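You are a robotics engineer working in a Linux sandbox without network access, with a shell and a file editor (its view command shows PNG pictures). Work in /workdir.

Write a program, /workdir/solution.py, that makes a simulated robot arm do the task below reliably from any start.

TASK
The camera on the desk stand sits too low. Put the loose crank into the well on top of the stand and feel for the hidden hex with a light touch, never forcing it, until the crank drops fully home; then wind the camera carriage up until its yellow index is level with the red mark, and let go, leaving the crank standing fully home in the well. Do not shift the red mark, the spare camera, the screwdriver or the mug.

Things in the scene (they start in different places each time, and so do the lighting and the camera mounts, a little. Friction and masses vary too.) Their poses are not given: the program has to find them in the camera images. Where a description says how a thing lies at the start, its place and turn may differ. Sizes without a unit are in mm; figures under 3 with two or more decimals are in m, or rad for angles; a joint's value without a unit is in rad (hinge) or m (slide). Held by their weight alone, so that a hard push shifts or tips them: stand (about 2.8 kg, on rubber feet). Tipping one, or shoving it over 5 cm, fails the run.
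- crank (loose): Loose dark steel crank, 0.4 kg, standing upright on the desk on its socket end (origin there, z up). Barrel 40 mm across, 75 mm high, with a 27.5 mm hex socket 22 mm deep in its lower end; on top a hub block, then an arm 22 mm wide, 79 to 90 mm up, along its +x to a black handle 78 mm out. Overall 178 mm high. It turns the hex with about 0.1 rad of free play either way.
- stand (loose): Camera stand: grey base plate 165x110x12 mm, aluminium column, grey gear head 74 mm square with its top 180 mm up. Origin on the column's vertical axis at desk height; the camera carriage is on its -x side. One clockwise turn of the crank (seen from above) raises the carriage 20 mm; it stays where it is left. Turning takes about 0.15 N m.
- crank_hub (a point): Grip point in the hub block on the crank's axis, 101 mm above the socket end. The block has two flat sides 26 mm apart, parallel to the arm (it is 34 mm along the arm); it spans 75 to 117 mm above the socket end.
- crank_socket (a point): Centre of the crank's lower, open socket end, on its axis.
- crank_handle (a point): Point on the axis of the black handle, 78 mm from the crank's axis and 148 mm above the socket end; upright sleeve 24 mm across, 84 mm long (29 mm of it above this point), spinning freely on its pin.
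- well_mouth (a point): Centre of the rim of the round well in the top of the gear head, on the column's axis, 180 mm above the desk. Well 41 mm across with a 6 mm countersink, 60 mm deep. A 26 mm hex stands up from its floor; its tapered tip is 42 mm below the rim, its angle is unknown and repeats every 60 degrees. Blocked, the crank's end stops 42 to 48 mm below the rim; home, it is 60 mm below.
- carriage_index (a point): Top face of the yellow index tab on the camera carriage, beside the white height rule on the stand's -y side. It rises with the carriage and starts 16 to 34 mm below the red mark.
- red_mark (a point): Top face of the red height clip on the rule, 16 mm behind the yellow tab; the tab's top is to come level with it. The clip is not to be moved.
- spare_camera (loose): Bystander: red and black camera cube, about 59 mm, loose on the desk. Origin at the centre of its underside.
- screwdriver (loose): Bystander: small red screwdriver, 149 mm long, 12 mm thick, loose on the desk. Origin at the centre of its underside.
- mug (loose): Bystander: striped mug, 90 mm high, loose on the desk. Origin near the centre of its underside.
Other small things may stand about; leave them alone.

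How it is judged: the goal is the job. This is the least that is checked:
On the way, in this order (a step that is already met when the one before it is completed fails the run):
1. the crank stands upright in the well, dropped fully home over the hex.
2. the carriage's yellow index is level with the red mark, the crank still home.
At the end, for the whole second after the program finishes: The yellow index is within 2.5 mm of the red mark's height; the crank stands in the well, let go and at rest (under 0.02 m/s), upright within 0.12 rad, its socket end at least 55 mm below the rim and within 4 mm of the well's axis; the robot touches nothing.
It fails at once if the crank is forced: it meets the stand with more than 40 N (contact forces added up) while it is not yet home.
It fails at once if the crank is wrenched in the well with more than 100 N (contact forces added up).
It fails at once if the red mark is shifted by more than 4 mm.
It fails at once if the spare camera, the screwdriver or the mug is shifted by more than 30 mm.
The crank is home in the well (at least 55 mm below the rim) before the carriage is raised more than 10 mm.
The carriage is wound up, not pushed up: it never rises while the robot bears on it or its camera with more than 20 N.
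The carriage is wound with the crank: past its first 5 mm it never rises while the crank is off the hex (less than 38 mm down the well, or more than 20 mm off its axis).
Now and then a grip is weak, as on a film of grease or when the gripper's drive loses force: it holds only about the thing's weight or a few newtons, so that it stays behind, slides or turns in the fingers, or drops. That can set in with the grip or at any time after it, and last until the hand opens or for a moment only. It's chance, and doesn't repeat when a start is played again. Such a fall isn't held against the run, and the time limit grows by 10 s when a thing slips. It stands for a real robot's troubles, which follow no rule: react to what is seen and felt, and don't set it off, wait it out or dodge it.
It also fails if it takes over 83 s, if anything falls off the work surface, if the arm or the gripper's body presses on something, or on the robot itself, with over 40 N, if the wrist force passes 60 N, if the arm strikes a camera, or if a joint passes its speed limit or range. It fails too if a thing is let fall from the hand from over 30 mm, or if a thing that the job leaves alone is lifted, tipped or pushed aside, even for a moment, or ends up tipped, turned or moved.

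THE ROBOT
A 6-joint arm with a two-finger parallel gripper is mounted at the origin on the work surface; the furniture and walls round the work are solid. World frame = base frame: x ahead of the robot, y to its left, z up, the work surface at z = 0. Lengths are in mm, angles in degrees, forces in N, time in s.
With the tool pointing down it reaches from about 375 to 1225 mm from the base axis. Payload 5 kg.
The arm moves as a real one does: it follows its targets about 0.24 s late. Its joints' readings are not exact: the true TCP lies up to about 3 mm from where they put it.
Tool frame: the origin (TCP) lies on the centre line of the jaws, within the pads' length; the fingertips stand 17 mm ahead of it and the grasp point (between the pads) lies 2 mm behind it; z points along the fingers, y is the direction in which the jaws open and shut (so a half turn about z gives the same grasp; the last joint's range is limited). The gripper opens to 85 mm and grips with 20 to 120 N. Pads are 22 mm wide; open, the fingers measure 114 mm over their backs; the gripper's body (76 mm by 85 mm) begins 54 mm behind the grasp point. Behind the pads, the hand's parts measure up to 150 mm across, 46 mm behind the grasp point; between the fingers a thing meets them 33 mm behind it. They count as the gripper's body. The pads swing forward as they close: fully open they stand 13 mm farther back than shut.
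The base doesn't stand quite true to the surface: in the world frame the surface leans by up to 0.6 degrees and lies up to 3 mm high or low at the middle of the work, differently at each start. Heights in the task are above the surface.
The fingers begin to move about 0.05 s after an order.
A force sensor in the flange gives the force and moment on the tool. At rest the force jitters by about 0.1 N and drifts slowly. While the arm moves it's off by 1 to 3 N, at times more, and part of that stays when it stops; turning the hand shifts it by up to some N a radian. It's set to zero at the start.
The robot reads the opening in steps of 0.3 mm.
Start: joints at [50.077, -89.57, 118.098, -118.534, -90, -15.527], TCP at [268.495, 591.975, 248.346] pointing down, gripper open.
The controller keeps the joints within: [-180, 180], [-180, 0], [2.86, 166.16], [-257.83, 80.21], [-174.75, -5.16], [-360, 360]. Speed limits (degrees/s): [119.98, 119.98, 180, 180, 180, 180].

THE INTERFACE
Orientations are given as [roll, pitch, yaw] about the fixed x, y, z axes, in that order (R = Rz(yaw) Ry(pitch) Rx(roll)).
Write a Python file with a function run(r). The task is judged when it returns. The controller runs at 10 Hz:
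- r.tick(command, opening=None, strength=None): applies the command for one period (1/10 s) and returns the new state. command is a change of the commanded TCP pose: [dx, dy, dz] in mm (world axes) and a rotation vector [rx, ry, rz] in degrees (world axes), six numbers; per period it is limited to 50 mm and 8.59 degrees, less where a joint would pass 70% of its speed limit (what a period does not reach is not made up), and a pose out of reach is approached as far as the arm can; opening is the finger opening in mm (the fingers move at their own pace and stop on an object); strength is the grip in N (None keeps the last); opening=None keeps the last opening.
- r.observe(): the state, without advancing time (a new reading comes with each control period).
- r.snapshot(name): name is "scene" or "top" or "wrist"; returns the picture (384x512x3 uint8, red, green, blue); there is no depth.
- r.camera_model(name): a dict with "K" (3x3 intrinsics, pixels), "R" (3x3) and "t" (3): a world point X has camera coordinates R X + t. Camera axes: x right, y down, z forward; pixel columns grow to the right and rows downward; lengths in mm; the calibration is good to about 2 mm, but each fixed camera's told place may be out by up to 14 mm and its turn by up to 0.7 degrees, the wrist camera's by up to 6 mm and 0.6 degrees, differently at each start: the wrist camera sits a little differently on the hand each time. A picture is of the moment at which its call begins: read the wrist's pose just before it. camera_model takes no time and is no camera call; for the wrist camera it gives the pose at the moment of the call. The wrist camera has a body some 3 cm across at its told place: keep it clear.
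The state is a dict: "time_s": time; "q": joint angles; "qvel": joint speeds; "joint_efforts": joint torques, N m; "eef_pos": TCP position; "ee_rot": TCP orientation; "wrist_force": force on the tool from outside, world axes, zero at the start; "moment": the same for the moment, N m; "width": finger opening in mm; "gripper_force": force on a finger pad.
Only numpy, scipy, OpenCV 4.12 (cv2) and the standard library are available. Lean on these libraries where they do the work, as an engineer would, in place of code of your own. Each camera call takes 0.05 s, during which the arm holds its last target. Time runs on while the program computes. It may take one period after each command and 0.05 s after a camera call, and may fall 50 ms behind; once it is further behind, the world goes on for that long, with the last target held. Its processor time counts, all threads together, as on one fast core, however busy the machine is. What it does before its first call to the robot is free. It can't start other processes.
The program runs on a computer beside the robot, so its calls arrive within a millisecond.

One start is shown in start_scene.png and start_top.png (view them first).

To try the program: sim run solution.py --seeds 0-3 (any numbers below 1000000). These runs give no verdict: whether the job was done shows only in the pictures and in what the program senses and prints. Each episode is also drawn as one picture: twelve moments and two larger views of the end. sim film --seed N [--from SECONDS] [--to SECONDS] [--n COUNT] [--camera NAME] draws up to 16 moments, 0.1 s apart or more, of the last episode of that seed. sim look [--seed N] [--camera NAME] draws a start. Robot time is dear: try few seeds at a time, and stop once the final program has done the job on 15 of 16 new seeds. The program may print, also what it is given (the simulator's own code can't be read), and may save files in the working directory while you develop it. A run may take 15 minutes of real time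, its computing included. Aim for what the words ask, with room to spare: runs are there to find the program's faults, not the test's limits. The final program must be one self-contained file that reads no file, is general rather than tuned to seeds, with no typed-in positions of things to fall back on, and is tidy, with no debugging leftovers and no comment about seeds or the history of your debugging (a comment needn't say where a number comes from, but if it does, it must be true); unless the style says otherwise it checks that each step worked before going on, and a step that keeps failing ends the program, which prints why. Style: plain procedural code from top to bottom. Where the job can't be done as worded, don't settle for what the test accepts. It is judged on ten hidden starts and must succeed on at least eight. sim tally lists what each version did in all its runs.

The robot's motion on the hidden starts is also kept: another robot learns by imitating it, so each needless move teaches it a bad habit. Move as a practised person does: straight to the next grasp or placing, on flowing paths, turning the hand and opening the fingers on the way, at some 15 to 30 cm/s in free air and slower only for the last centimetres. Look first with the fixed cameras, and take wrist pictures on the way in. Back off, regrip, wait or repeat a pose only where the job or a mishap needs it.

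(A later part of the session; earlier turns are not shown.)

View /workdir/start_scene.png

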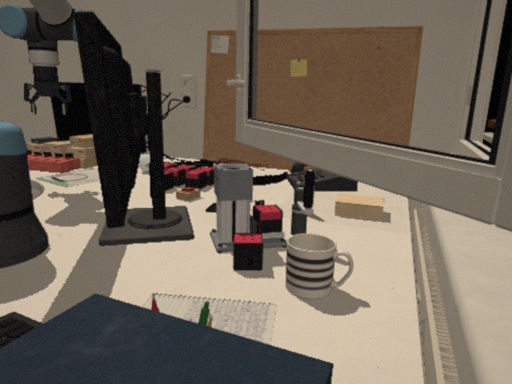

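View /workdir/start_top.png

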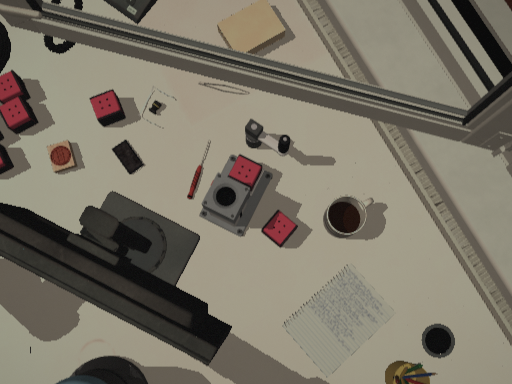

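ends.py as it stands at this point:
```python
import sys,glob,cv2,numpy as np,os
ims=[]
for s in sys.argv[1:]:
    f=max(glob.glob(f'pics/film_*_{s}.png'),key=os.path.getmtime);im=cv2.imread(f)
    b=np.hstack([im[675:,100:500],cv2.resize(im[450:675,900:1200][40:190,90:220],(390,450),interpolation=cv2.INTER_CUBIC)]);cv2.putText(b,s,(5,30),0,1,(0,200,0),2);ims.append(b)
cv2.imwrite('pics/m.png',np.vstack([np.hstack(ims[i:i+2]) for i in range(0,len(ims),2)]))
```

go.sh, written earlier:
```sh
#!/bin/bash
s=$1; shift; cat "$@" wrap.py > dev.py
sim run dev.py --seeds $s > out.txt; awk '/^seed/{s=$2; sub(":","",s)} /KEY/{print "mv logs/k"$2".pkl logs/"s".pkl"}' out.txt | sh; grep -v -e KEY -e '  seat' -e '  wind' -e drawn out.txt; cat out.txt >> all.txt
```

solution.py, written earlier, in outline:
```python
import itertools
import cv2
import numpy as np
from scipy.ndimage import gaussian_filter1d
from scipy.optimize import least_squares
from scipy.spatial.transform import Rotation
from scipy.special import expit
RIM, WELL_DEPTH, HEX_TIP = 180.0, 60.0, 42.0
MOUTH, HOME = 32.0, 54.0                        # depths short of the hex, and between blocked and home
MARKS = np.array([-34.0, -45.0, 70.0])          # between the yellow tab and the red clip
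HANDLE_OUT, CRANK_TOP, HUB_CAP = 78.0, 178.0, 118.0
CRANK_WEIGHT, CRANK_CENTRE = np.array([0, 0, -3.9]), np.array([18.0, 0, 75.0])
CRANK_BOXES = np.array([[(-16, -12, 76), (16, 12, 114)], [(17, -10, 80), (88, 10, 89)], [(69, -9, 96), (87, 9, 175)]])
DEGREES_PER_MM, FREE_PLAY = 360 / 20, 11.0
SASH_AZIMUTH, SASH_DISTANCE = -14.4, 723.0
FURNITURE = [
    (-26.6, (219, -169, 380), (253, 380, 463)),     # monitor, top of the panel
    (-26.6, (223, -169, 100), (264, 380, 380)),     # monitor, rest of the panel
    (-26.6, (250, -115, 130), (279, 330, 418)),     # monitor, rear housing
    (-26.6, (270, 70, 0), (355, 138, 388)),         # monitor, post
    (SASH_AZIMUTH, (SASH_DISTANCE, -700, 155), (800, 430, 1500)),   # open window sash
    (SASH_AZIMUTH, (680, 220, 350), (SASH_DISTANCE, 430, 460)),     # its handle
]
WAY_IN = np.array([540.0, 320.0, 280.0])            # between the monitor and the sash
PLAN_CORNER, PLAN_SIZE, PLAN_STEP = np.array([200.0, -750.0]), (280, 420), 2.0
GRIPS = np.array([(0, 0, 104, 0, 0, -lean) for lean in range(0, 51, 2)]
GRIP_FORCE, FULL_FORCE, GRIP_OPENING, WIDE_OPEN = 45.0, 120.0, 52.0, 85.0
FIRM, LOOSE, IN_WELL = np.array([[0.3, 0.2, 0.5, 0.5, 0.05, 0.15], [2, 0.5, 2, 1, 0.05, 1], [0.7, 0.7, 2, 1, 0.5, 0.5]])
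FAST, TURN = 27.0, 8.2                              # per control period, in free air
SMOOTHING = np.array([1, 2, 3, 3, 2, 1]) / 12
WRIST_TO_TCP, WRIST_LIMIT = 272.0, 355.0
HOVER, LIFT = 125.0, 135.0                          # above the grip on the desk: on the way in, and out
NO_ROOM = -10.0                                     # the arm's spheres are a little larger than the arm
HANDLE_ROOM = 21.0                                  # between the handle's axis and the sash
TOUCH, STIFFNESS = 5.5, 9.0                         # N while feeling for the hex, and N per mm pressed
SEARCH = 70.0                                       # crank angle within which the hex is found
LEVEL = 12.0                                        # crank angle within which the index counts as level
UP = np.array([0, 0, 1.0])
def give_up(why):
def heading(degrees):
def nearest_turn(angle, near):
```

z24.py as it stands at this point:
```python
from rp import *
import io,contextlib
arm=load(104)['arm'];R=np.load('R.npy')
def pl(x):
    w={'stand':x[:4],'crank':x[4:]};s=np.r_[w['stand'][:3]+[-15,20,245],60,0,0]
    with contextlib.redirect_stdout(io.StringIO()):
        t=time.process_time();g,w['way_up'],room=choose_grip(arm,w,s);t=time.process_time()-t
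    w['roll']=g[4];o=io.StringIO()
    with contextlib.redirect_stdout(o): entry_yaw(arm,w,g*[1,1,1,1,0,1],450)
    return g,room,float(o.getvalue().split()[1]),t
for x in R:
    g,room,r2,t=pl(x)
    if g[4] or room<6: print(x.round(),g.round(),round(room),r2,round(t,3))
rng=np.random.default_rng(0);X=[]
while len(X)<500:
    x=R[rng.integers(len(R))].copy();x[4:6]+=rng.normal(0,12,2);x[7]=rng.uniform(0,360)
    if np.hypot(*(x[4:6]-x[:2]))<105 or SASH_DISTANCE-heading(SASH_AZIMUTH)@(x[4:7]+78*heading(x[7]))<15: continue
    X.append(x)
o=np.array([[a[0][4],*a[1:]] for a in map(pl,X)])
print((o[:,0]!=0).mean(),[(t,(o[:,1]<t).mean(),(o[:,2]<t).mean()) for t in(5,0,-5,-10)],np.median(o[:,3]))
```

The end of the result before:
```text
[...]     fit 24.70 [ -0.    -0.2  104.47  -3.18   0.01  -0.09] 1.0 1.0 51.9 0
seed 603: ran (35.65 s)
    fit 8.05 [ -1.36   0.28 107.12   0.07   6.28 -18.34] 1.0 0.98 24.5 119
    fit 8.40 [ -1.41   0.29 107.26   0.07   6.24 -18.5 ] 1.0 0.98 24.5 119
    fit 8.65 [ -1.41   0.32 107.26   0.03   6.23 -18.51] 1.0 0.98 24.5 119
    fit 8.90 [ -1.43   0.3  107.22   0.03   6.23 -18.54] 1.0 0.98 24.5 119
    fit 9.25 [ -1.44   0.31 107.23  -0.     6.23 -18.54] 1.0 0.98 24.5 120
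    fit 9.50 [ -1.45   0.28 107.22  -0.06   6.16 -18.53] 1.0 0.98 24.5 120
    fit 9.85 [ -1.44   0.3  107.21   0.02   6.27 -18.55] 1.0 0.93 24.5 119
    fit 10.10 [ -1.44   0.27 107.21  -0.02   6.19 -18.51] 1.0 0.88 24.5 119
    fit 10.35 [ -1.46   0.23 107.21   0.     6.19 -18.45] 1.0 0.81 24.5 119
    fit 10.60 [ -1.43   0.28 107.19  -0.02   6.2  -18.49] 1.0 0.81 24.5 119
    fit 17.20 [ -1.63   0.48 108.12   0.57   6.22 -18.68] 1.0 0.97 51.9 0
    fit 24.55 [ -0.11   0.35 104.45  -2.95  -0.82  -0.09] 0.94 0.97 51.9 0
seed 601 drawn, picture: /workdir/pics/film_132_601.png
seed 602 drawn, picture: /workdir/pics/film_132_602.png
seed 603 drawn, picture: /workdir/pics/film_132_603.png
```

```bash
cd /workdir && sed -i 's/GRIPS\[::3\]/GRIPS[::2]/' devsol.py && sed -i 's/g\*\[1,1,1,1,0,1\]/g/' z24.py && python z24.py; python - <<'E'
import pickle,numpy as np
np.set_printoptions(precision=1,suppress=True)
S=pickle.load(open('logs/603.pkl','rb'))
for c,s in S['log']:
    if np.linalg.norm(s['wrist_force'])>11 and s['time_s']<26: print(round(s['time_s'],2),s['eef_pos'],s['wrist_force'],s['width'])
E
python ends.py 601 602 603 603
```

```text
[ 470. -254.    0.  119.  355. -272.    0.  288.] [ -13.    0.  117. -180.    5.  -28.] 1 20.0 0.015
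[ 497. -139.    1.  136.  351. -348.   -1.   57.] [  0.   0. 104.   0.  14. -20.] 5 5.0 0.015
[ 551. -108.    1.  139.  388. -398.    2.   48.] [  0.   0. 104.  -0.  10.   0.] 21 28.0 0.015
[ 522. -222.    2.  141.  347. -426.    5.   37.] [  0.   0. 104. 180. -10.   0.] 11 11.0 0.015
[ 510. -182.   -1.  140.  424. -244.   -2.  302.] [  -8.    0.  114. -180.    0.  -22.] 1 25.0 0.004
[ 485. -194.    3.  151.  630. -324.   -0.  187.] [ -13.    0.  117. -180.    0.  -28.] 1 25.0 0.004
0.088 [(5, np.float64(0.06), np.float64(0.044)), (0, np.float64(0.026), np.float64(0.032)), (-5, np.float64(0.014), np.float64(0.024)), (-10, np.float64(0.01), np.float64(0.024))] 0.0040049049999995034
16.75 [ 496.6 -140.6  227.6] [-4.7  2.6 17.1] 24.509999999999998
16.85 [ 496.8 -140.8  227.5] [-7.1  3.2 24.4] 24.509999999999998
```

```bash
cd /workdir && python -c "
import numpy as np;R=np.load('R.npy');print([(i,x.round()) for i,x in enumerate(R) if round(x[4]) in(355,424,630)])"
```

View /workdir/pics/m.png

```text
[(11, array([ 470., -254.,    0.,  119.,  355., -272.,    0.,  288.])), (34, array([ 510., -182.,   -1.,  140.,  424., -244.,   -2.,  302.])), (37, array([ 485., -194.,    3.,  151.,  630., -324.,   -0.,  187.]))]
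```

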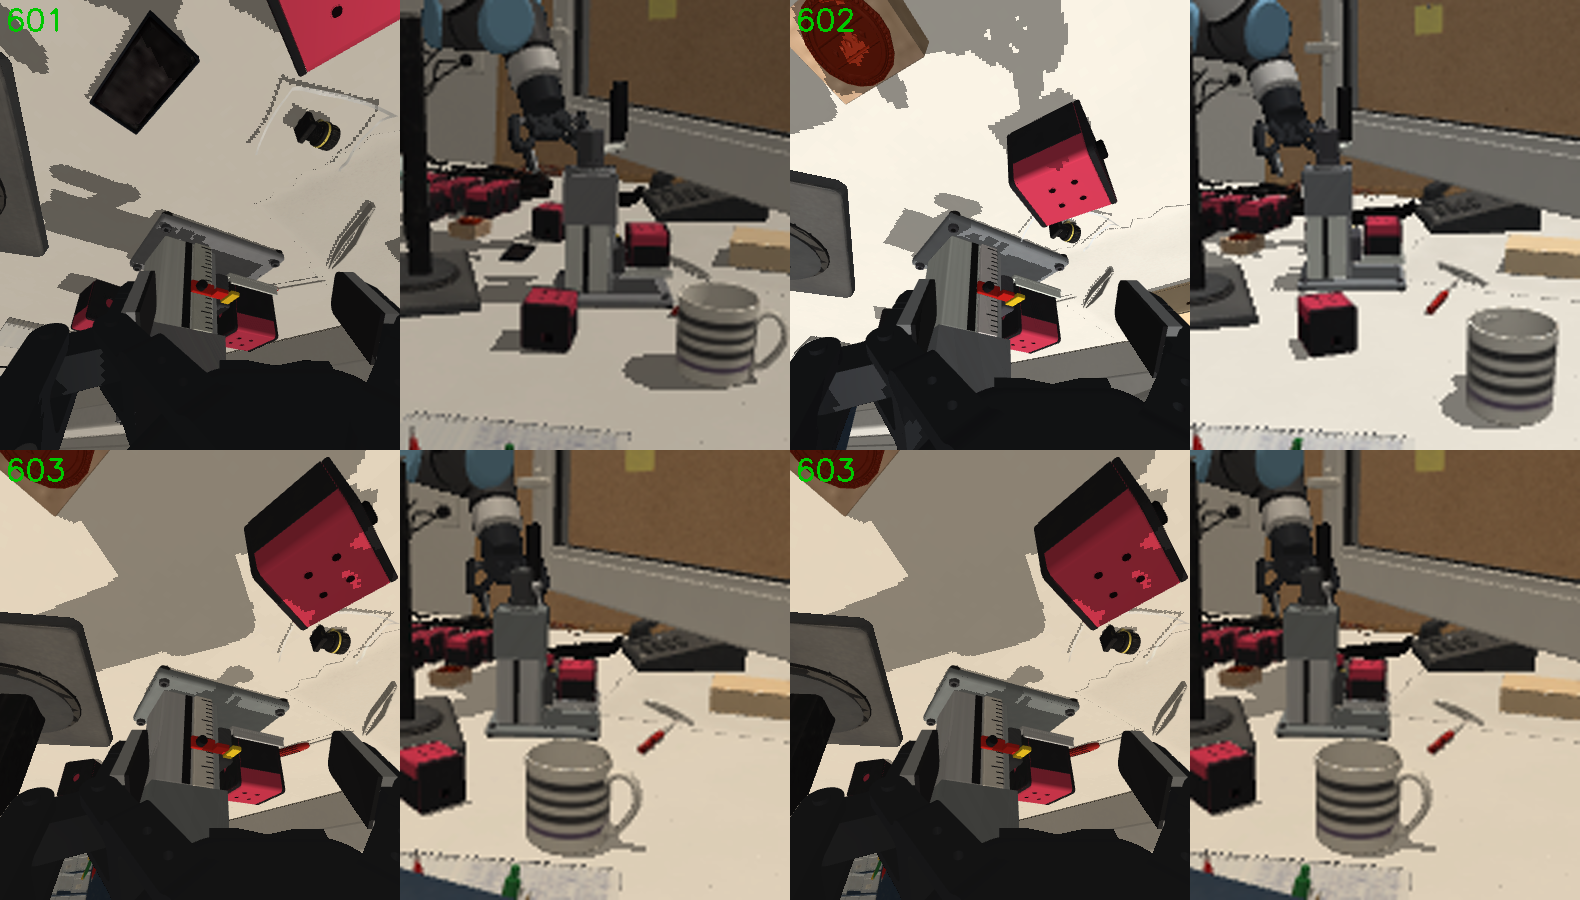

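```bash
cd /workdir && ./go.sh 11 devsol.py; grep -e fit out.txt;  ./go.sh 601 devsol.py; grep -e fit out.txt
```

```text
seed 11: ran (25.05 s)
  peaks (forces smoothed over 0.04 s; joint_speed as a share of its limit): {'wrist_N': 15.19, 'joint_speed': 0.47}
  printed:
    grip [ -13.07    0.    116.88 -180.      5.    -28.  ] [0. 0. 1.] 1 [ 350.76 -259.57  116.88  108.      5.    -28.  ]
    grip [ -13.07    0.    116.88 -180.      5.    -28.  ] [0. 0. 1.] 1 [ 350.76 -259.57  116.88  108.      5.    -28.  ]
    grip [ -11.27    0.    115.96 -180.      0.    -26.  ] [0. 0. 1.] 4 [ 368.27 -259.84  115.96  108.      0.    -26.  ]
    [-1.82 -4.97 -2.63 -0.07  0.14  0.13] [ 486.78 -252.98   -3.39  120.98] [ 372.4  -269.95   -2.23  287.1 ] [3, 5, 1] [ -11.26    0.    116.25 -180.      0.    -26.  ]
    18.0 18.1 18.2 17.9 17.6 room 31 entry 301 202 287 False
    SLIP
    room 37 entry 287 190 287 False
    let go 16.1 [  0.58  -0.06 120.   275.59]
    let go 22.6 [  0.28   0.49 120.   -56.15]
    The carriage had 18.0 mm to go; the scene camera saw it rise 18.6 mm.
1 run
    fit 7.75 [ -11.29   -0.02  116.62 -180.02   -0.    -26.23] 1.0 0.96 24.8 45
    fit 8.00 [ -11.33   -0.05  116.87 -180.06   -0.    -26.3 ] 1.0 0.96 24.8 45
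    fit 8.25 [ -11.36    0.02  116.82 -179.98   -0.    -26.14] 1.0 0.83 24.8 44
    fit 8.60 [ -11.34    0.39  117.32 -179.51   -0.    -26.21] 0.69 0.46 24.5 44
    fit 8.60 [ -13.73   -0.37  119.64 -178.99    0.05  -10.54] 1.0 1.0 24.5 44
    fit 8.85 [ -13.62   -0.36  119.87 -178.86    0.13  -10.5 ] 1.0 1.0 22.2 119
    fit 9.20 [ -13.59   -0.33  119.81 -178.99    0.13  -10.43] 1.0 0.97 22.2 119
    fit 9.45 [ -13.55   -0.36  119.72 -178.89    0.13  -10.33] 1.0 0.82 22.2 119
    fit 9.70 [ -13.52   -0.34  119.72 -178.9     0.12  -10.36] 1.0 0.71 22.2 119
    fit 9.95 [ -13.54   -0.38  119.72 -178.88    0.13  -10.33] 1.0 0.7 22.2 119
    fit 16.10 [ -12.24    0.05  120.9  -179.41    0.34  -11.22] 1.0 1.0 52.1 0
    fit 22.55 [   1.33   -0.13  104.99 -183.01   -0.05   -0.85] 1.0 1.0 51.9 0
seed 601: ran (25.05 s)
  peaks (forces smoothed over 0.04 s; joint_speed as a share of its limit): {'wrist_N': 14.22, 'joint_speed': 0.57}
  printed:
    grip [ -9.6    0.   115.04 180.   -10.   -24.  ] [0. 0. 1.] 15 [ 322.44 -439.11  115.04  218.    -10.    -24.  ]
    grip [ -9.6    0.   115.04 180.   -10.   -24.  ] [0. 0. 1.] 15 [ 322.44 -439.11  115.04  218.    -10.    -24.  ]
    grip [  0.   0. 104. 180. -10.   0.] [0. 0. 1.] 12 [ 349.82 -427.11  104.    218.    -10.      0.  ]
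    grip [  0.   0. 104. 180. -10.   0.] [0. 0. 1.] 11 [ 346.22 -425.77  108.06  217.17  -10.      0.  ]
    [-1.84  0.67 -0.29  0.33 -0.01  0.26] [ 522.   -222.18    2.17  140.65] [ 346.11 -426.07    4.26   37.06] [3, 8, 1] [  0.   0. 104. 180. -10.   0.]
    21.2 21.1 21.0 20.8 20.8 room 11 entry 37 -110 37 False
    room 11 entry 37 -117 37 True
    let go 22.6 [  -0.36   -1.26  120.   -347.63]
    The carriage had 21.0 mm to go; the scene camera saw it rise 21.7 mm.
1 run
    fit 8.65 [  0.24   0.04 106.27 181.19  -2.22   0.02] 1.0 1.0 24.0 121
    fit 9.00 [  0.29   0.04 106.14 181.19  -2.2   -0.02] 1.0 1.0 24.0 121
    fit 9.25 [  0.33   0.06 106.16 181.26  -2.18  -0.02] 1.0 1.0 24.0 121
    fit 9.50 [  0.37   0.05 106.08 181.77  -2.14   0.04] 1.0 0.95 24.0 121
    fit 9.85 [  0.39   0.05 106.04 181.62  -2.12   0.04] 1.0 0.97 24.0 121
    fit 10.10 [  0.3    0.04 106.14 181.53  -2.21  -0.  ] 1.0 1.0 24.0 121
    fit 10.45 [  0.35   0.1  106.11 181.15  -2.23   0.  ] 1.0 0.97 24.0 121
    fit 10.70 [  0.51   0.11 106.   180.84  -2.23  -0.01] 1.0 0.95 24.0 121
    fit 10.95 [  0.51   0.12 106.02 181.17  -2.27  -0.01] 1.0 1.0 24.0 121
    fit 11.20 [  0.63   0.3  105.7  181.18  -1.48  -0.09] 1.0 0.79 24.0 121
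    fit 11.45 [  0.58   0.19 105.89 181.16  -1.92  -0.02] 1.0 0.86 24.0 121
    fit 22.55 [  2.99   0.   105.1  175.13  -2.5   -0.76] 1.0 1.0 51.9 0
```

```bash
cd /workdir && grep -v '# DEV' devsol.py > solution.py && awk 'length>120' solution.py; python -c "import solution"; python -m pyflakes solution.py 2>/dev/null; md5sum solution.py; sim run solution.py --seeds 700-703 | grep -v drawn
```

```text
597c9587d90fbc2ecc6e4aae059bfc14  solution.py
seed 700: ran (25.2 s)
  peaks (forces smoothed over 0.04 s; joint_speed as a share of its limit): {'wrist_N': 11.44, 'joint_speed': 0.51}
  printed:
    The carriage had 20.6 mm to go; the scene camera saw it rise 20.2 mm.
seed 701: ran (26.0 s)
  peaks (forces smoothed over 0.04 s; joint_speed as a share of its limit): {'wrist_N': 12.85, 'joint_speed': 0.59}
  printed:
    The carriage had 25.0 mm to go; the scene camera saw it rise 23.9 mm.
seed 702: ran (25.05 s)
  peaks (forces smoothed over 0.04 s; joint_speed as a share of its limit): {'wrist_N': 17.97, 'joint_speed': 0.58}
  printed:
    The carriage had 24.6 mm to go; the scene camera saw it rise 26.0 mm.
seed 703: ran (26.7 s)
  peaks (forces smoothed over 0.04 s; joint_speed as a share of its limit): {'wrist_N': 13.43, 'joint_speed': 0.55}
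  printed:
    The carriage had 30.3 mm to go; the scene camera saw it rise 29.7 mm.
4 run
```

```bash
cd /workdir && sim run solution.py --seeds 704-709 | grep -v drawn
```

```text
seed 704: ran (25.85 s)
  peaks (forces smoothed over 0.04 s; joint_speed as a share of its limit): {'wrist_N': 15.4, 'joint_speed': 0.49}
  printed:
    The carriage had 23.2 mm to go; the scene camera saw it rise 24.4 mm.
seed 705: ran (24.55 s)
  peaks (forces smoothed over 0.04 s; joint_speed as a share of its limit): {'wrist_N': 13.26, 'joint_speed': 0.59}
  printed:
    The carriage had 23.9 mm to go; the scene camera saw it rise 23.1 mm.
seed 706: ran (25.25 s)
  peaks (forces smoothed over 0.04 s; joint_speed as a share of its limit): {'wrist_N': 14.59, 'joint_speed': 0.46}
  printed:
    The carriage had 22.9 mm to go; the scene camera saw it rise 23.8 mm.
seed 707: ran (25.75 s)
  peaks (forces smoothed over 0.04 s; joint_speed as a share of its limit): {'wrist_N': 18.55, 'joint_speed': 0.56}
  printed:
    The carriage had 18.2 mm to go; the scene camera saw it rise 17.8 mm.
seed 708: ran (27.75 s)
  peaks (forces smoothed over 0.04 s; joint_speed as a share of its limit): {'wrist_N': 15.31, 'joint_speed': 0.52}
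  printed:
    The carriage had 29.0 mm to go; the scene camera saw it rise 28.9 mm.
seed 709: ran (27.6 s)
  peaks (forces smoothed over 0.04 s; joint_speed as a share of its limit): {'wrist_N': 22.96, 'joint_speed': 0.56}
  printed:
    The carriage had 22.9 mm to go; the scene camera saw it rise 22.6 mm.
6 run
```

```bash
cd /workdir && sim run solution.py --seeds 710-715 | grep -v drawn; python ends.py 700 701 702 703 704 705 706 707; cp pics/m.png pics/m1.png; python ends.py 708 709 710 711 712 713 714 715; sim tally | tail -6
```

```text
seed 710: ran (28.0 s)
  peaks (forces smoothed over 0.04 s; joint_speed as a share of its limit): {'wrist_N': 14.92, 'joint_speed': 0.59}
  printed:
    The carriage had 28.9 mm to go; the scene camera saw it rise 28.8 mm.
seed 711: ran (15.55 s)
  peaks (forces smoothed over 0.04 s; joint_speed as a share of its limit): {'wrist_N': 8.64, 'joint_speed': 0.34}
  printed:
    Stopped: the fingers get no firm grip on the hub
seed 712: ran (22.2 s, 0.05 s of it while the program computed)
  peaks (forces smoothed over 0.04 s; joint_speed as a share of its limit): {'wrist_N': 9.65, 'joint_speed': 0.57}
  printed:
    The carriage had 14.8 mm to go; the scene camera saw it rise 14.9 mm.
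seed 713: ran (24.65 s)
  peaks (forces smoothed over 0.04 s; joint_speed as a share of its limit): {'wrist_N': 14.82, 'joint_speed': 0.54}
  printed:
    The carriage had 15.6 mm to go; the scene camera saw it rise 15.8 mm.
seed 714: ran (26.8 s)
  peaks (forces smoothed over 0.04 s; joint_speed as a share of its limit): {'wrist_N': 15.67, 'joint_speed': 0.59}
  printed:
    The carriage had 21.0 mm to go; the scene camera saw it rise 22.6 mm.
seed 715: ran (25.85 s)
  peaks (forces smoothed over 0.04 s; joint_speed as a share of its limit): {'wrist_N': 11.88, 'joint_speed': 0.48}
  printed:
    The carriage had 17.6 mm to go; the scene camera saw it rise 16.6 mm.
6 run
version 37, solution.py: 6 runs, on seeds 600-605; peak wrist force 14 N, highest fall 0 mm, largest shift of a thing to be left alone 0 mm
version 38, dev.py: 3 runs, on seeds 601-603; peak wrist force 3 N, highest fall 0 mm, largest shift of a thing to be left alone 0 mm
version 39, dev.py: 3 runs, on seeds 601-603; peak wrist force 42 N, highest fall 14 mm, largest shift of a thing to be left alone 0 mm
version 40, dev.py: 3 runs, on seeds 601-603; peak wrist force 24 N, highest fall 0 mm, largest shift of a thing to be left alone 0 mm
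version 41, dev.py: 2 runs, on seeds 11,601; peak wrist force 15 N, highest fall 0 mm, largest shift of a thing to be left alone 0 mm
version 42, solution.py as it stands: 16 runs, on seeds 700-715; peak wrist force 23 N, highest fall 25 mm, largest shift of a thing to be left alone 0 mm
```

```bash
cd /workdir && ls -t pics/film_*_711.png | head -1; cp $(ls -t pics/film_*_711.png | head -1) pics/a.png
```

View /workdir/pics/a.png

View /workdir/pics/m.png

View /workdir/pics/m1.png

```text
pics/film_150_711.png
```

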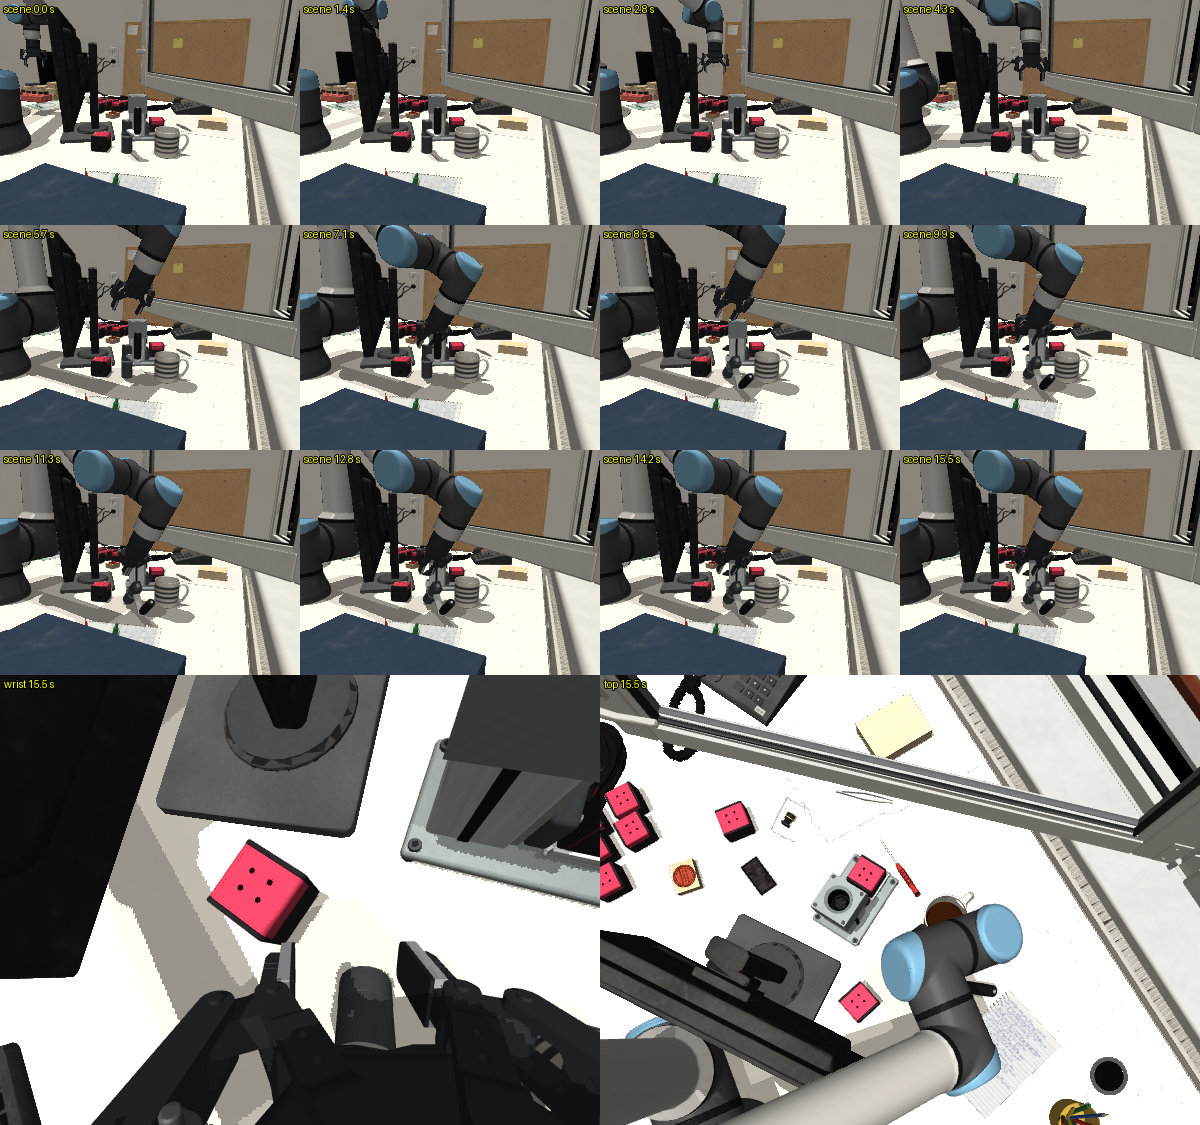

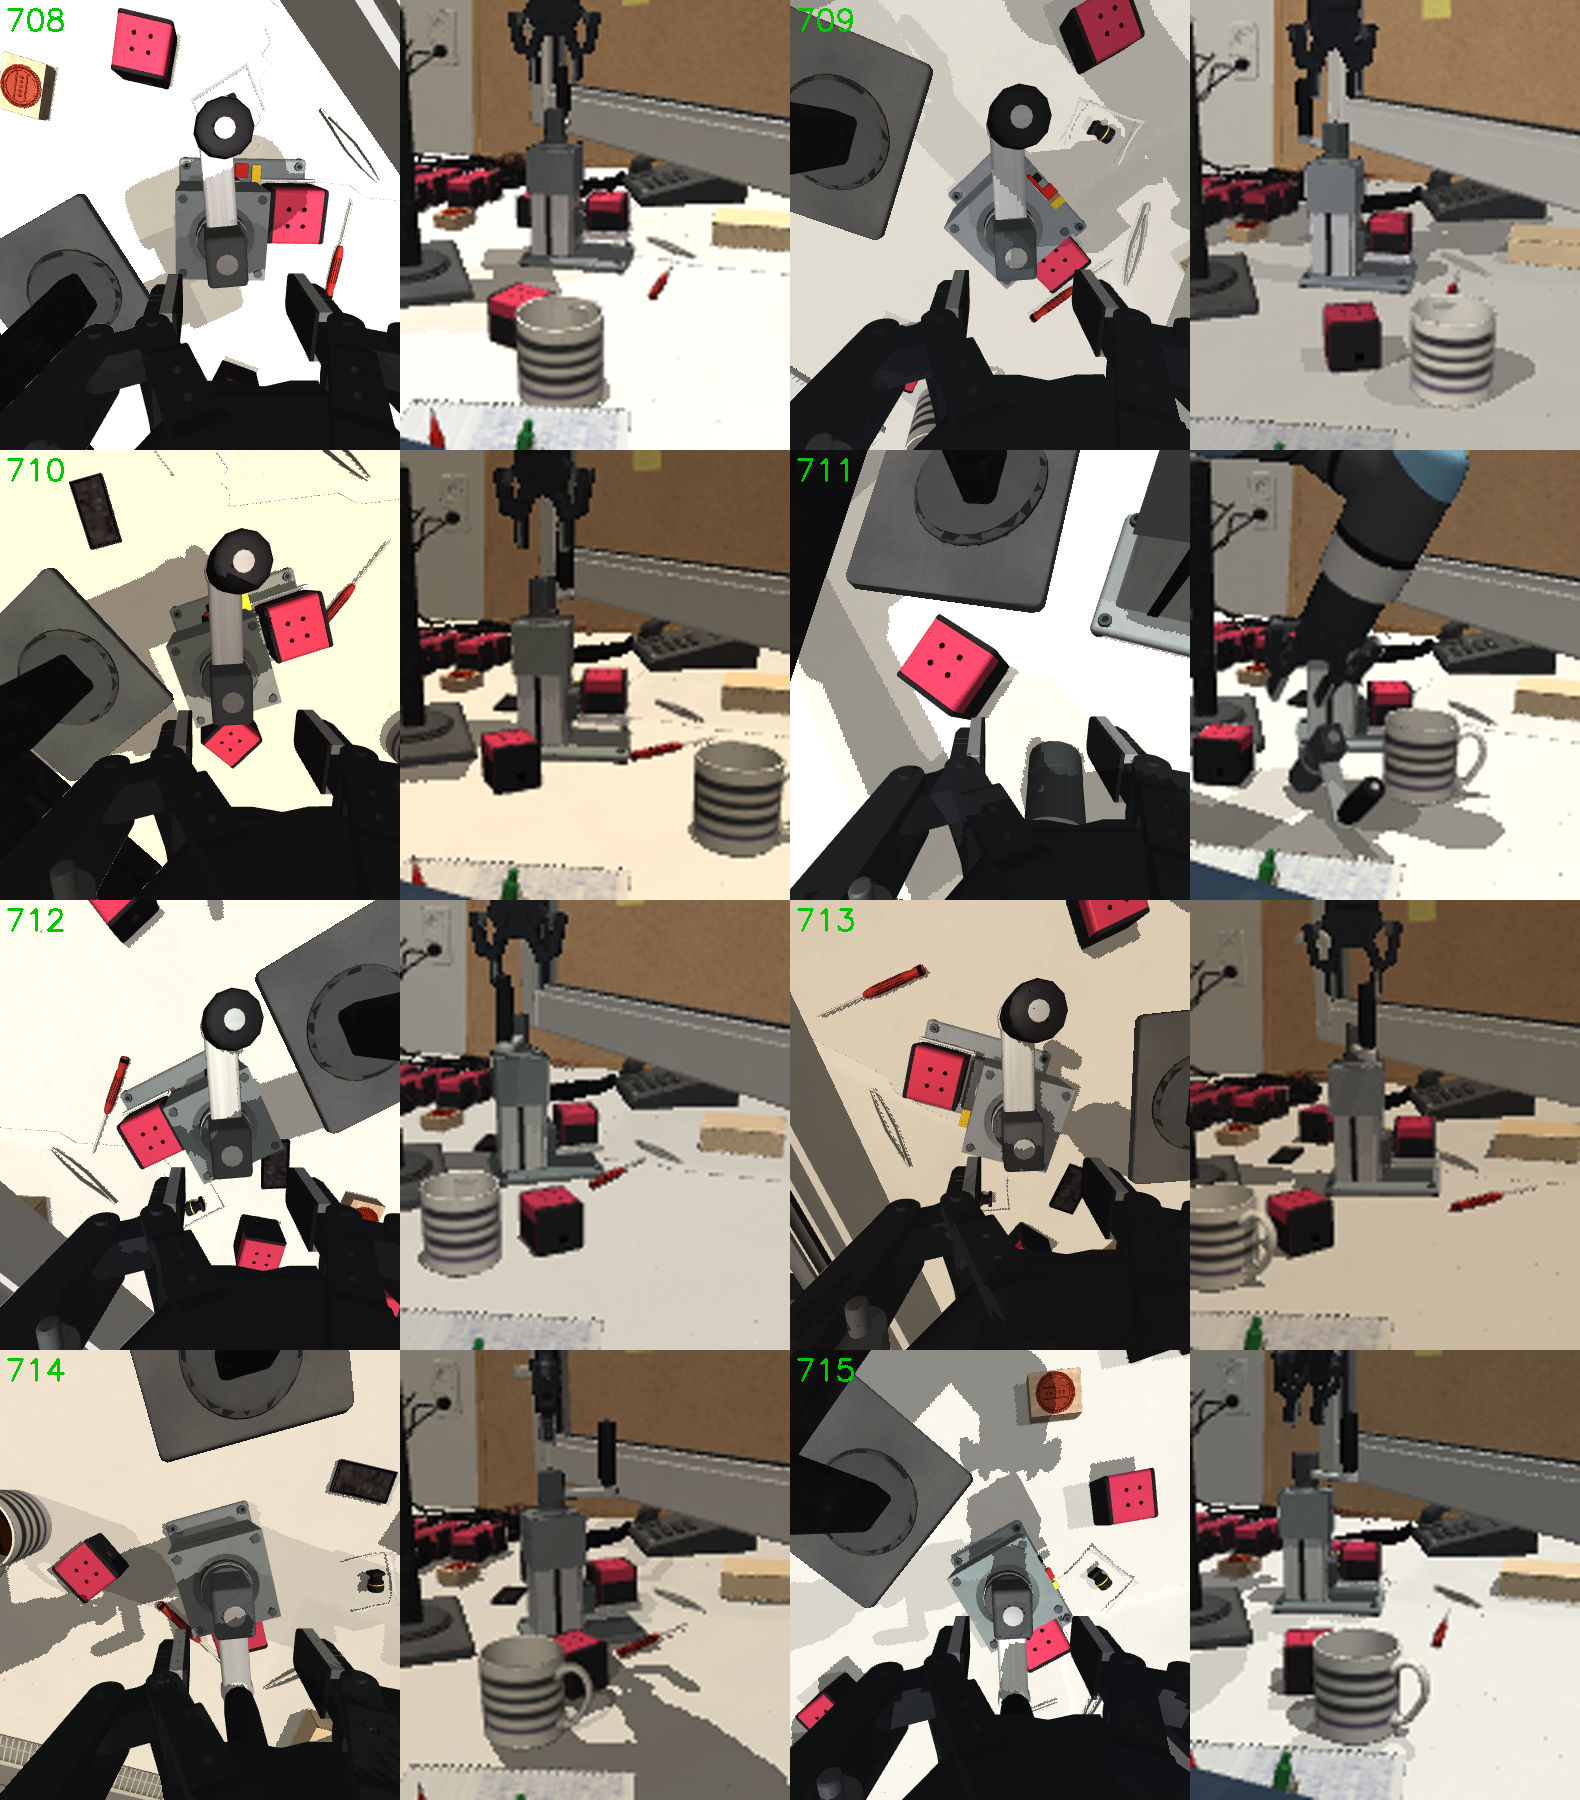

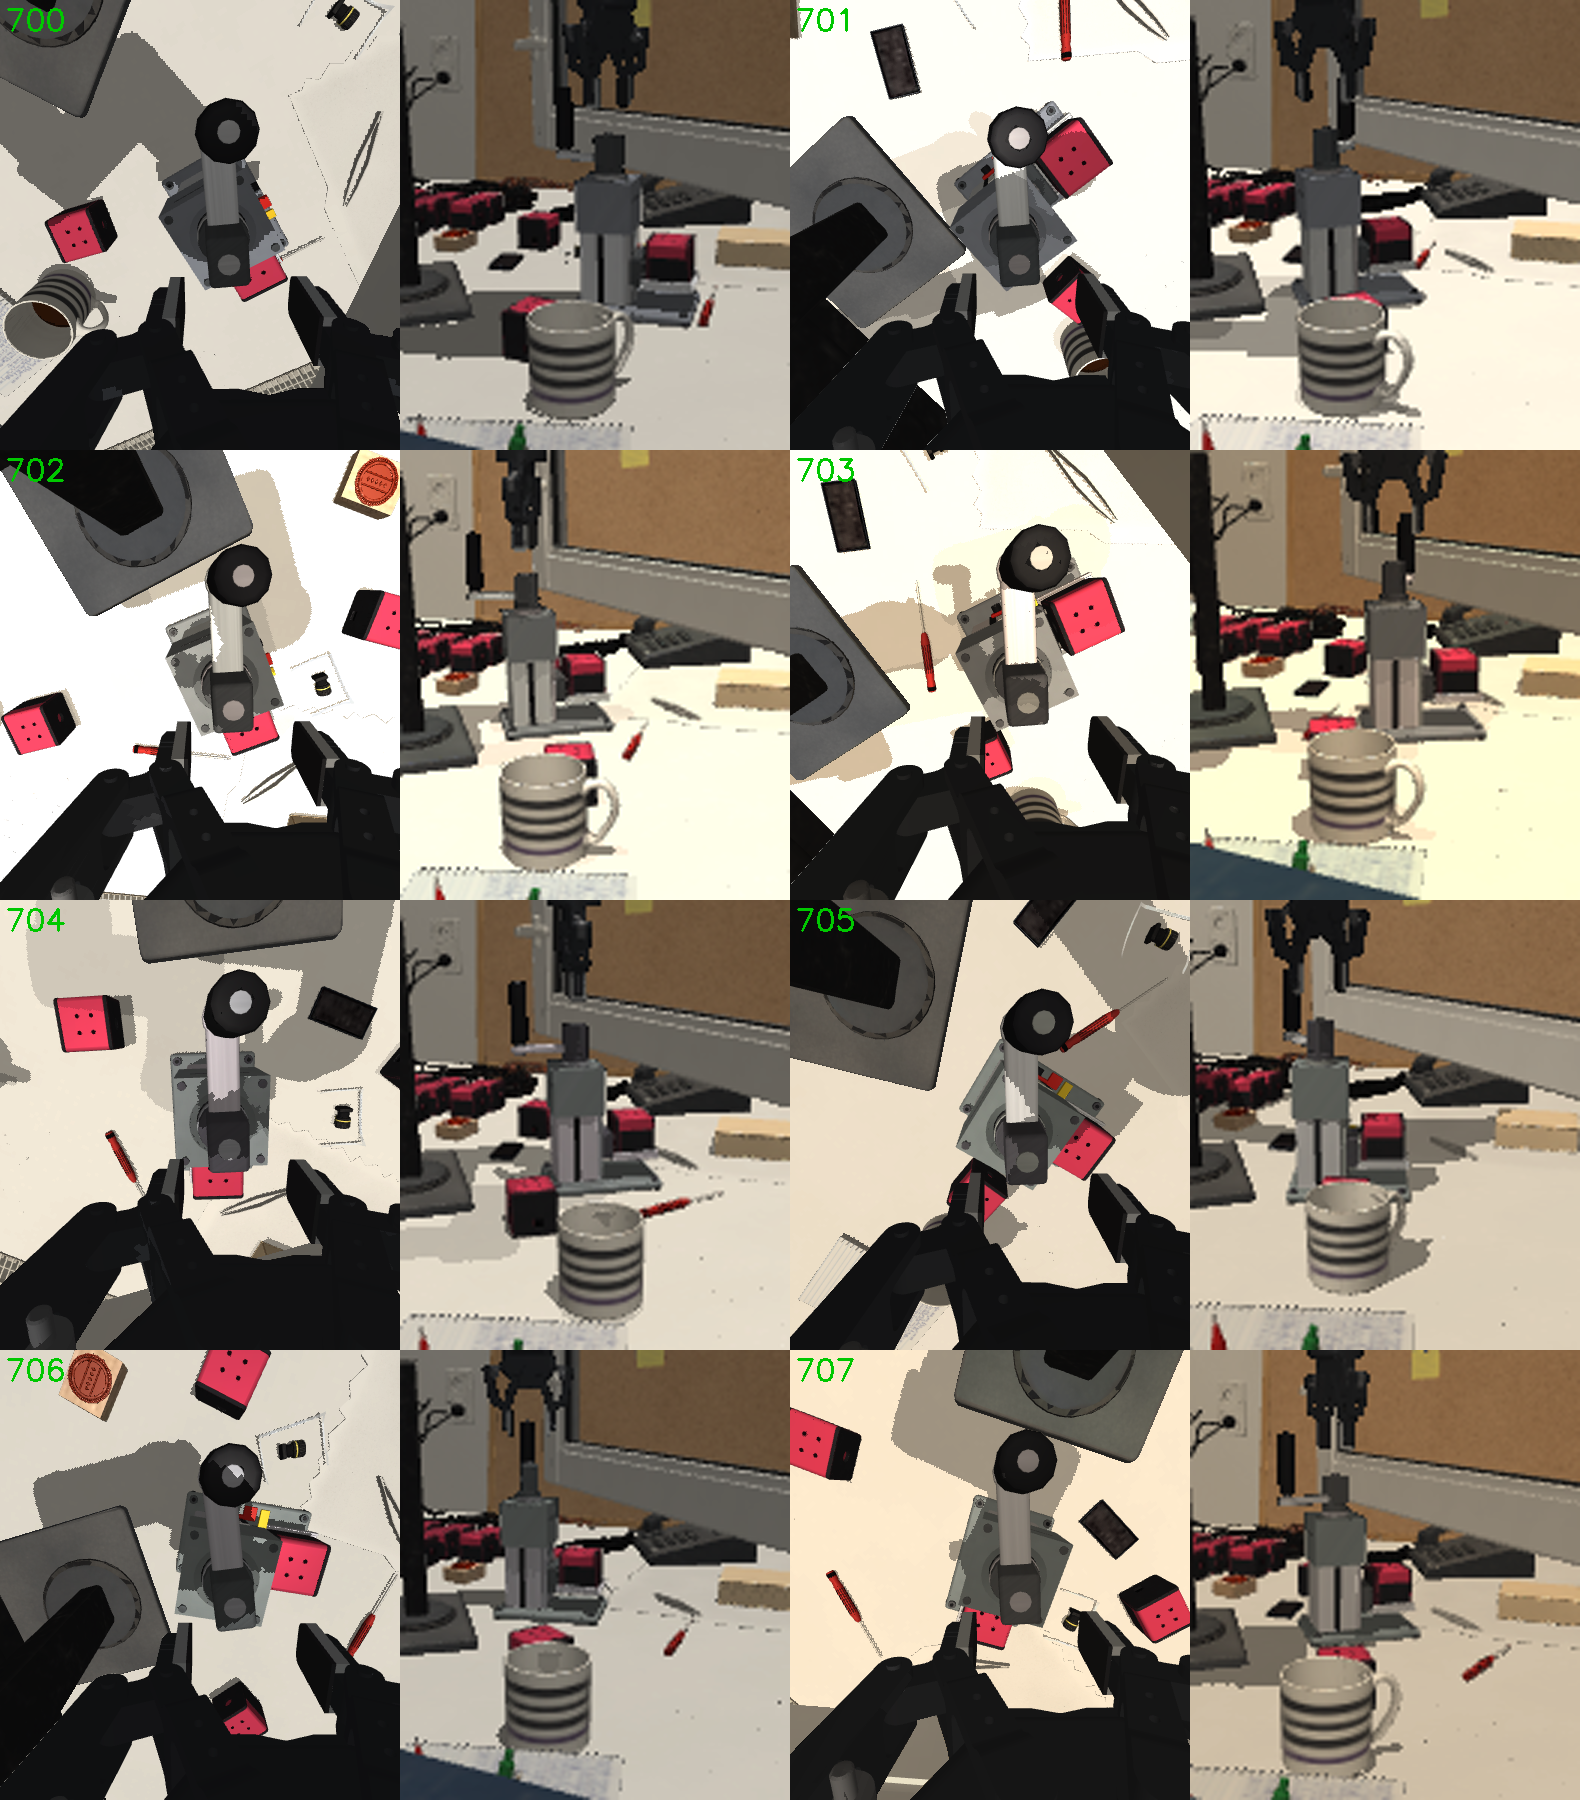

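```bash
cd /workdir && sim film --seed 711 --from 7.0 --to 8.6 --n 16 --camera wrist; cp $(ls -t pics/film_*_711*.png | head -1) pics/a.png;  sim film --seed 711 --from 7.0 --to 8.6 --n 16 --camera scene; cp $(ls -t pics/film_*_711*.png | head -1) pics/b.png; ls -t pics | head -5
```

```text
picture: /workdir/pics/part_3_711.png
picture: /workdir/pics/part_4_711.png
b.png
part_4_711.png
a.png
part_3_711.png
m.png
```

View /workdir/pics/part_3_711.png

View /workdir/pics/part_4_711.png

```bash
cd /workdir && ./go.sh 711-713 devsol.py post.py; grep fit out.txt | head -14
```

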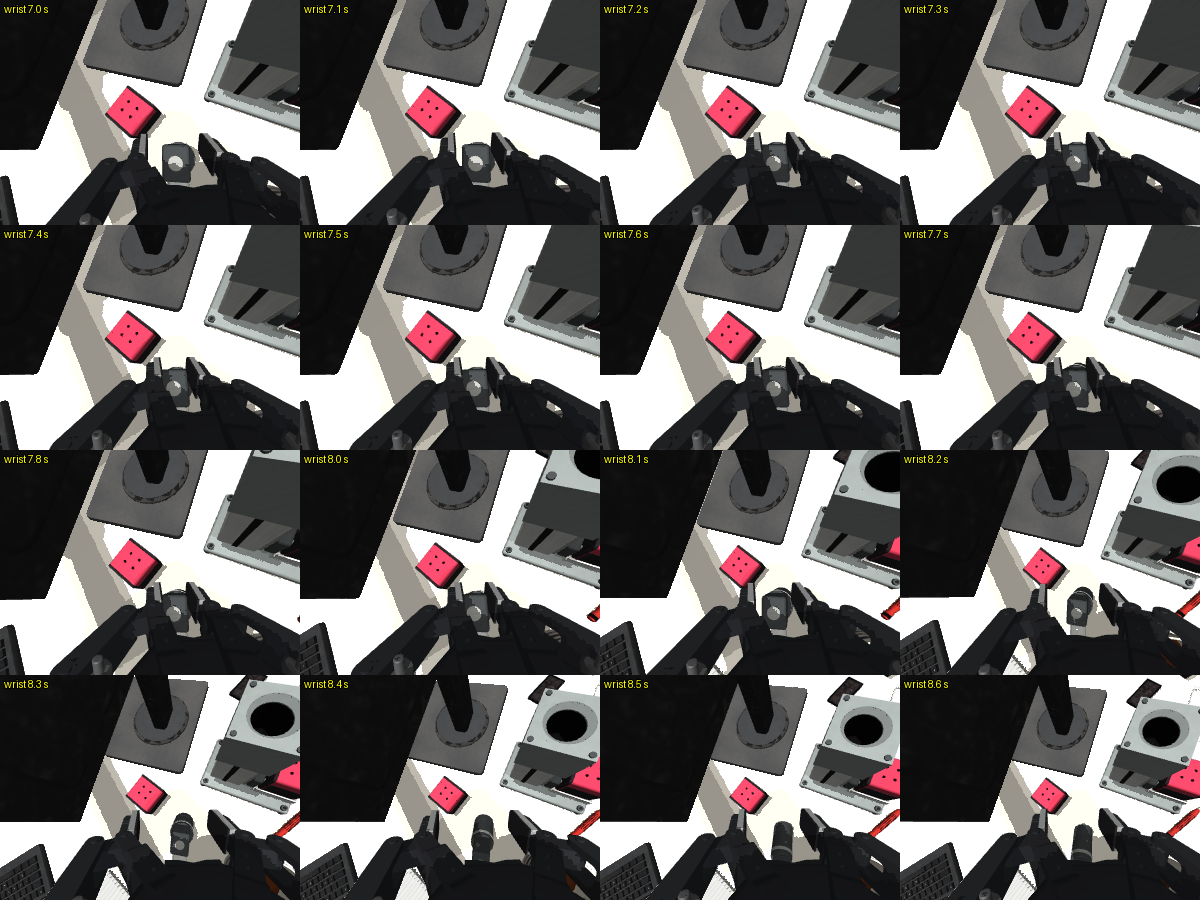

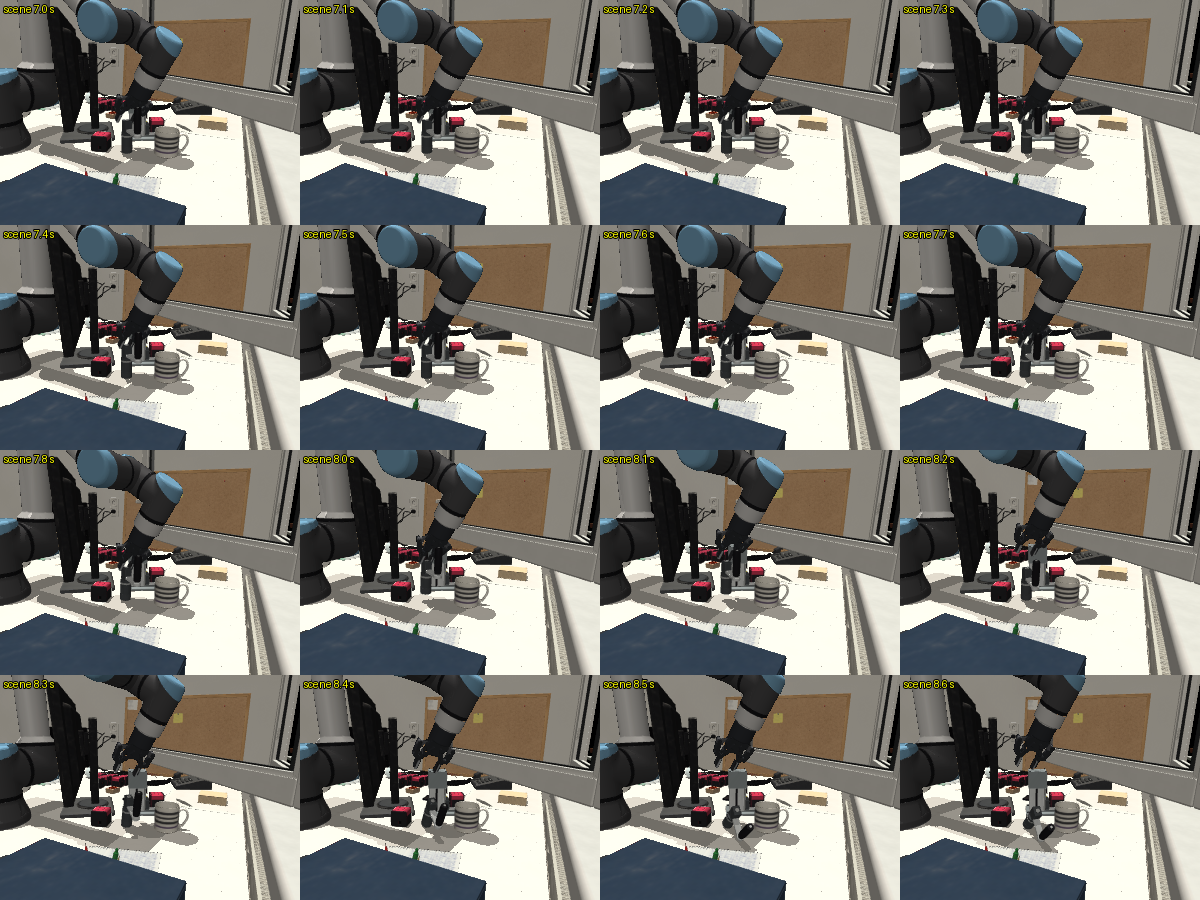

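```text
seed 711: ran (15.55 s)
  peaks (forces smoothed over 0.04 s; joint_speed as a share of its limit): {'wrist_N': 8.64, 'joint_speed': 0.34}
  printed:
    grip [ -13.07    0.    116.88 -180.     14.    -28.  ] [0. 0. 1.] 2 [ 329.82 -281.86  116.88   82.     14.    -28.  ]
    grip [ -13.07    0.    116.88 -180.     14.    -28.  ] [0. 0. 1.] 2 [ 329.82 -281.86  116.88   82.     14.    -28.  ]
    grip [ -13.07    0.    116.88 -180.     14.    -28.  ] [0. 0. 1.] 13 [ 345.35 -291.3   116.88   82.     14.    -28.  ]
    [-4.14 -0.83  0.38  0.05 -0.15 -0.33] [ 463.64 -200.15   -3.37  147.39] [ 342.84 -306.76   -2.9   262.18] [3, 5, 1] [ -13.29    0.    116.46 -180.     14.    -28.  ]
    24.4 24.3 23.9 23.9 24.1 room 18 entry 320 318 262 False
    LOST 8.0
    grip [ -13.07    0.    116.88 -180.     14.    -28.  ] [0. 0. 1.] 13 [ 344.62 -293.82  113.98   82.18   14.    -28.  ]
    grip [ -13.07    0.    116.88 -180.     14.    -28.  ] [0. 0. 1.] 12 [ 341.41 -304.8   113.46   77.74   14.    -28.  ]
    room 12 entry 320 318 258 False
    WEAK 0.0 0.0
    WEAK 0.0 0.0
    WEAK 0.0 0.0
    Stopped: the fingers get no firm grip on the hub
seed 712: ran (28.65 s)
  peaks (forces smoothed over 0.04 s; joint_speed as a share of its limit): {'wrist_N': 9.43, 'joint_speed': 0.57}
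  printed:
    grip [  0.   0. 104.   0.   0.   0.] [0. 0. 1.] 50 [ 526.  -336.8  104.   132.     0.     0. ]
    grip [  0.   0. 104.   0.   0.   0.] [0. 0. 1.] 50 [ 526.  -336.8  104.   132.     0.     0. ]
    grip [  0.   0. 104.   0.   0.   0.] [0. 0. 1.] 48 [ 530.71 -333.    104.    132.      0.      0.  ]
    [ 1.82  0.38 -2.18 -0.58  0.26  0.12] [ 504.68 -151.78    0.65  150.53] [ 528.43 -333.14    1.41  131.54] [3, 5, 1] [ -0.12   0.   104.21   0.     0.     0.  ]
    14.9 14.9 14.8 14.8 14.6 room 49 entry 132 -43 132 True
    let go 19.6 [   1.47   -0.31  120.   -140.39]
    The carriage had 14.8 mm to go; the scene camera saw it rise 14.5 mm.
    done 20.8
    LEVEL [69.53 69.73] 0.2
    LEVEL [70.   70.76] 0.76
seed 713: ran (30.95 s)
  peaks (forces smoothed over 0.04 s; joint_speed as a share of its limit): {'wrist_N': 14.82, 'joint_speed': 0.54}
  printed:
    grip [  0.   0. 104.   0.   0.   0.] [0. 0. 1.] 25 [ 460. -390.  104.  206.    0.    0.]
    grip [  0.   0. 104.   0.   0.   0.] [0. 0. 1.] 25 [ 460. -390.  104.  206.    0.    0.]
    grip [  0.   0. 104.   0.   0.   0.] [0. 0. 1.] 24 [ 462.09 -381.66  104.    206.      0.      0.  ]
    [-3.45  2.3  -1.98  0.58 -0.63  0.06] [ 548.17 -207.11   -0.7   132.92] [ 462.09 -379.46    0.54  206.08] [3, 7, 1] [ -0.06   0.   103.9    0.     0.     0.  ]
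    15.9 15.9 15.7 15.1 14.6 room 46 entry 206 -30 206 True
    let go 22.1 [  -0.04   -0.03  120.   -118.96]
    The carriage had 15.6 mm to go; the scene camera saw it rise 15.8 mm.
    done 23.3
    LEVEL [72.41 72.1 ] -0.31
    LEVEL [72.67 72.54] -0.14
3 run
    fit 7.85 [ -0.21   0.17 104.46  -0.19   0.03   0.02] 1.0 0.78 25.3 44
    fit 8.10 [ -0.23   0.22 104.44  -0.21   0.05   0.03] 1.0 0.82 25.3 44
    fit 8.35 [ -0.3    0.19 104.38  -0.27   0.04   0.13] 1.0 0.78 25.3 44
    fit 8.60 [ -0.28   0.19 104.37  -0.28   0.05   0.11] 1.0 0.8 25.3 44
    fit 8.95 [ -0.27   0.19 104.38  -0.24   0.04   0.07] 1.0 0.78 25.3 44
    fit 9.20 [ -0.23   0.19 104.41  -0.21   0.03   0.04] 1.0 0.78 25.3 44
    fit 9.55 [ -0.29   0.18 104.31  -0.28   0.02   0.1 ] 1.0 0.82 25.3 44
    fit 9.80 [ -0.27   0.23 104.44  -0.23   0.04   0.07] 1.0 0.78 25.3 44
    fit 10.05 [ -0.44   0.14 104.31  -0.27   0.03   0.26] 1.0 0.82 25.3 44
    fit 10.30 [ -0.43   0.16 104.33  -0.27   0.05   0.25] 1.0 0.8 25.3 44
    fit 19.65 [ -0.66   1.47 105.24  -5.88  -0.95  -0.02] 1.0 0.95 51.9 0
    fit 8.25 [ -0.12   0.11 103.48  -0.07   0.01  -0.02] 0.94 0.76 25.3 44
    fit 8.60 [ -0.12   0.16 103.45  -0.1    0.03  -0.02] 0.88 0.76 25.3 44
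    fit 8.85 [ -0.13   0.18 103.44  -0.11   0.05  -0.  ] 0.94 0.76 25.3 44
```

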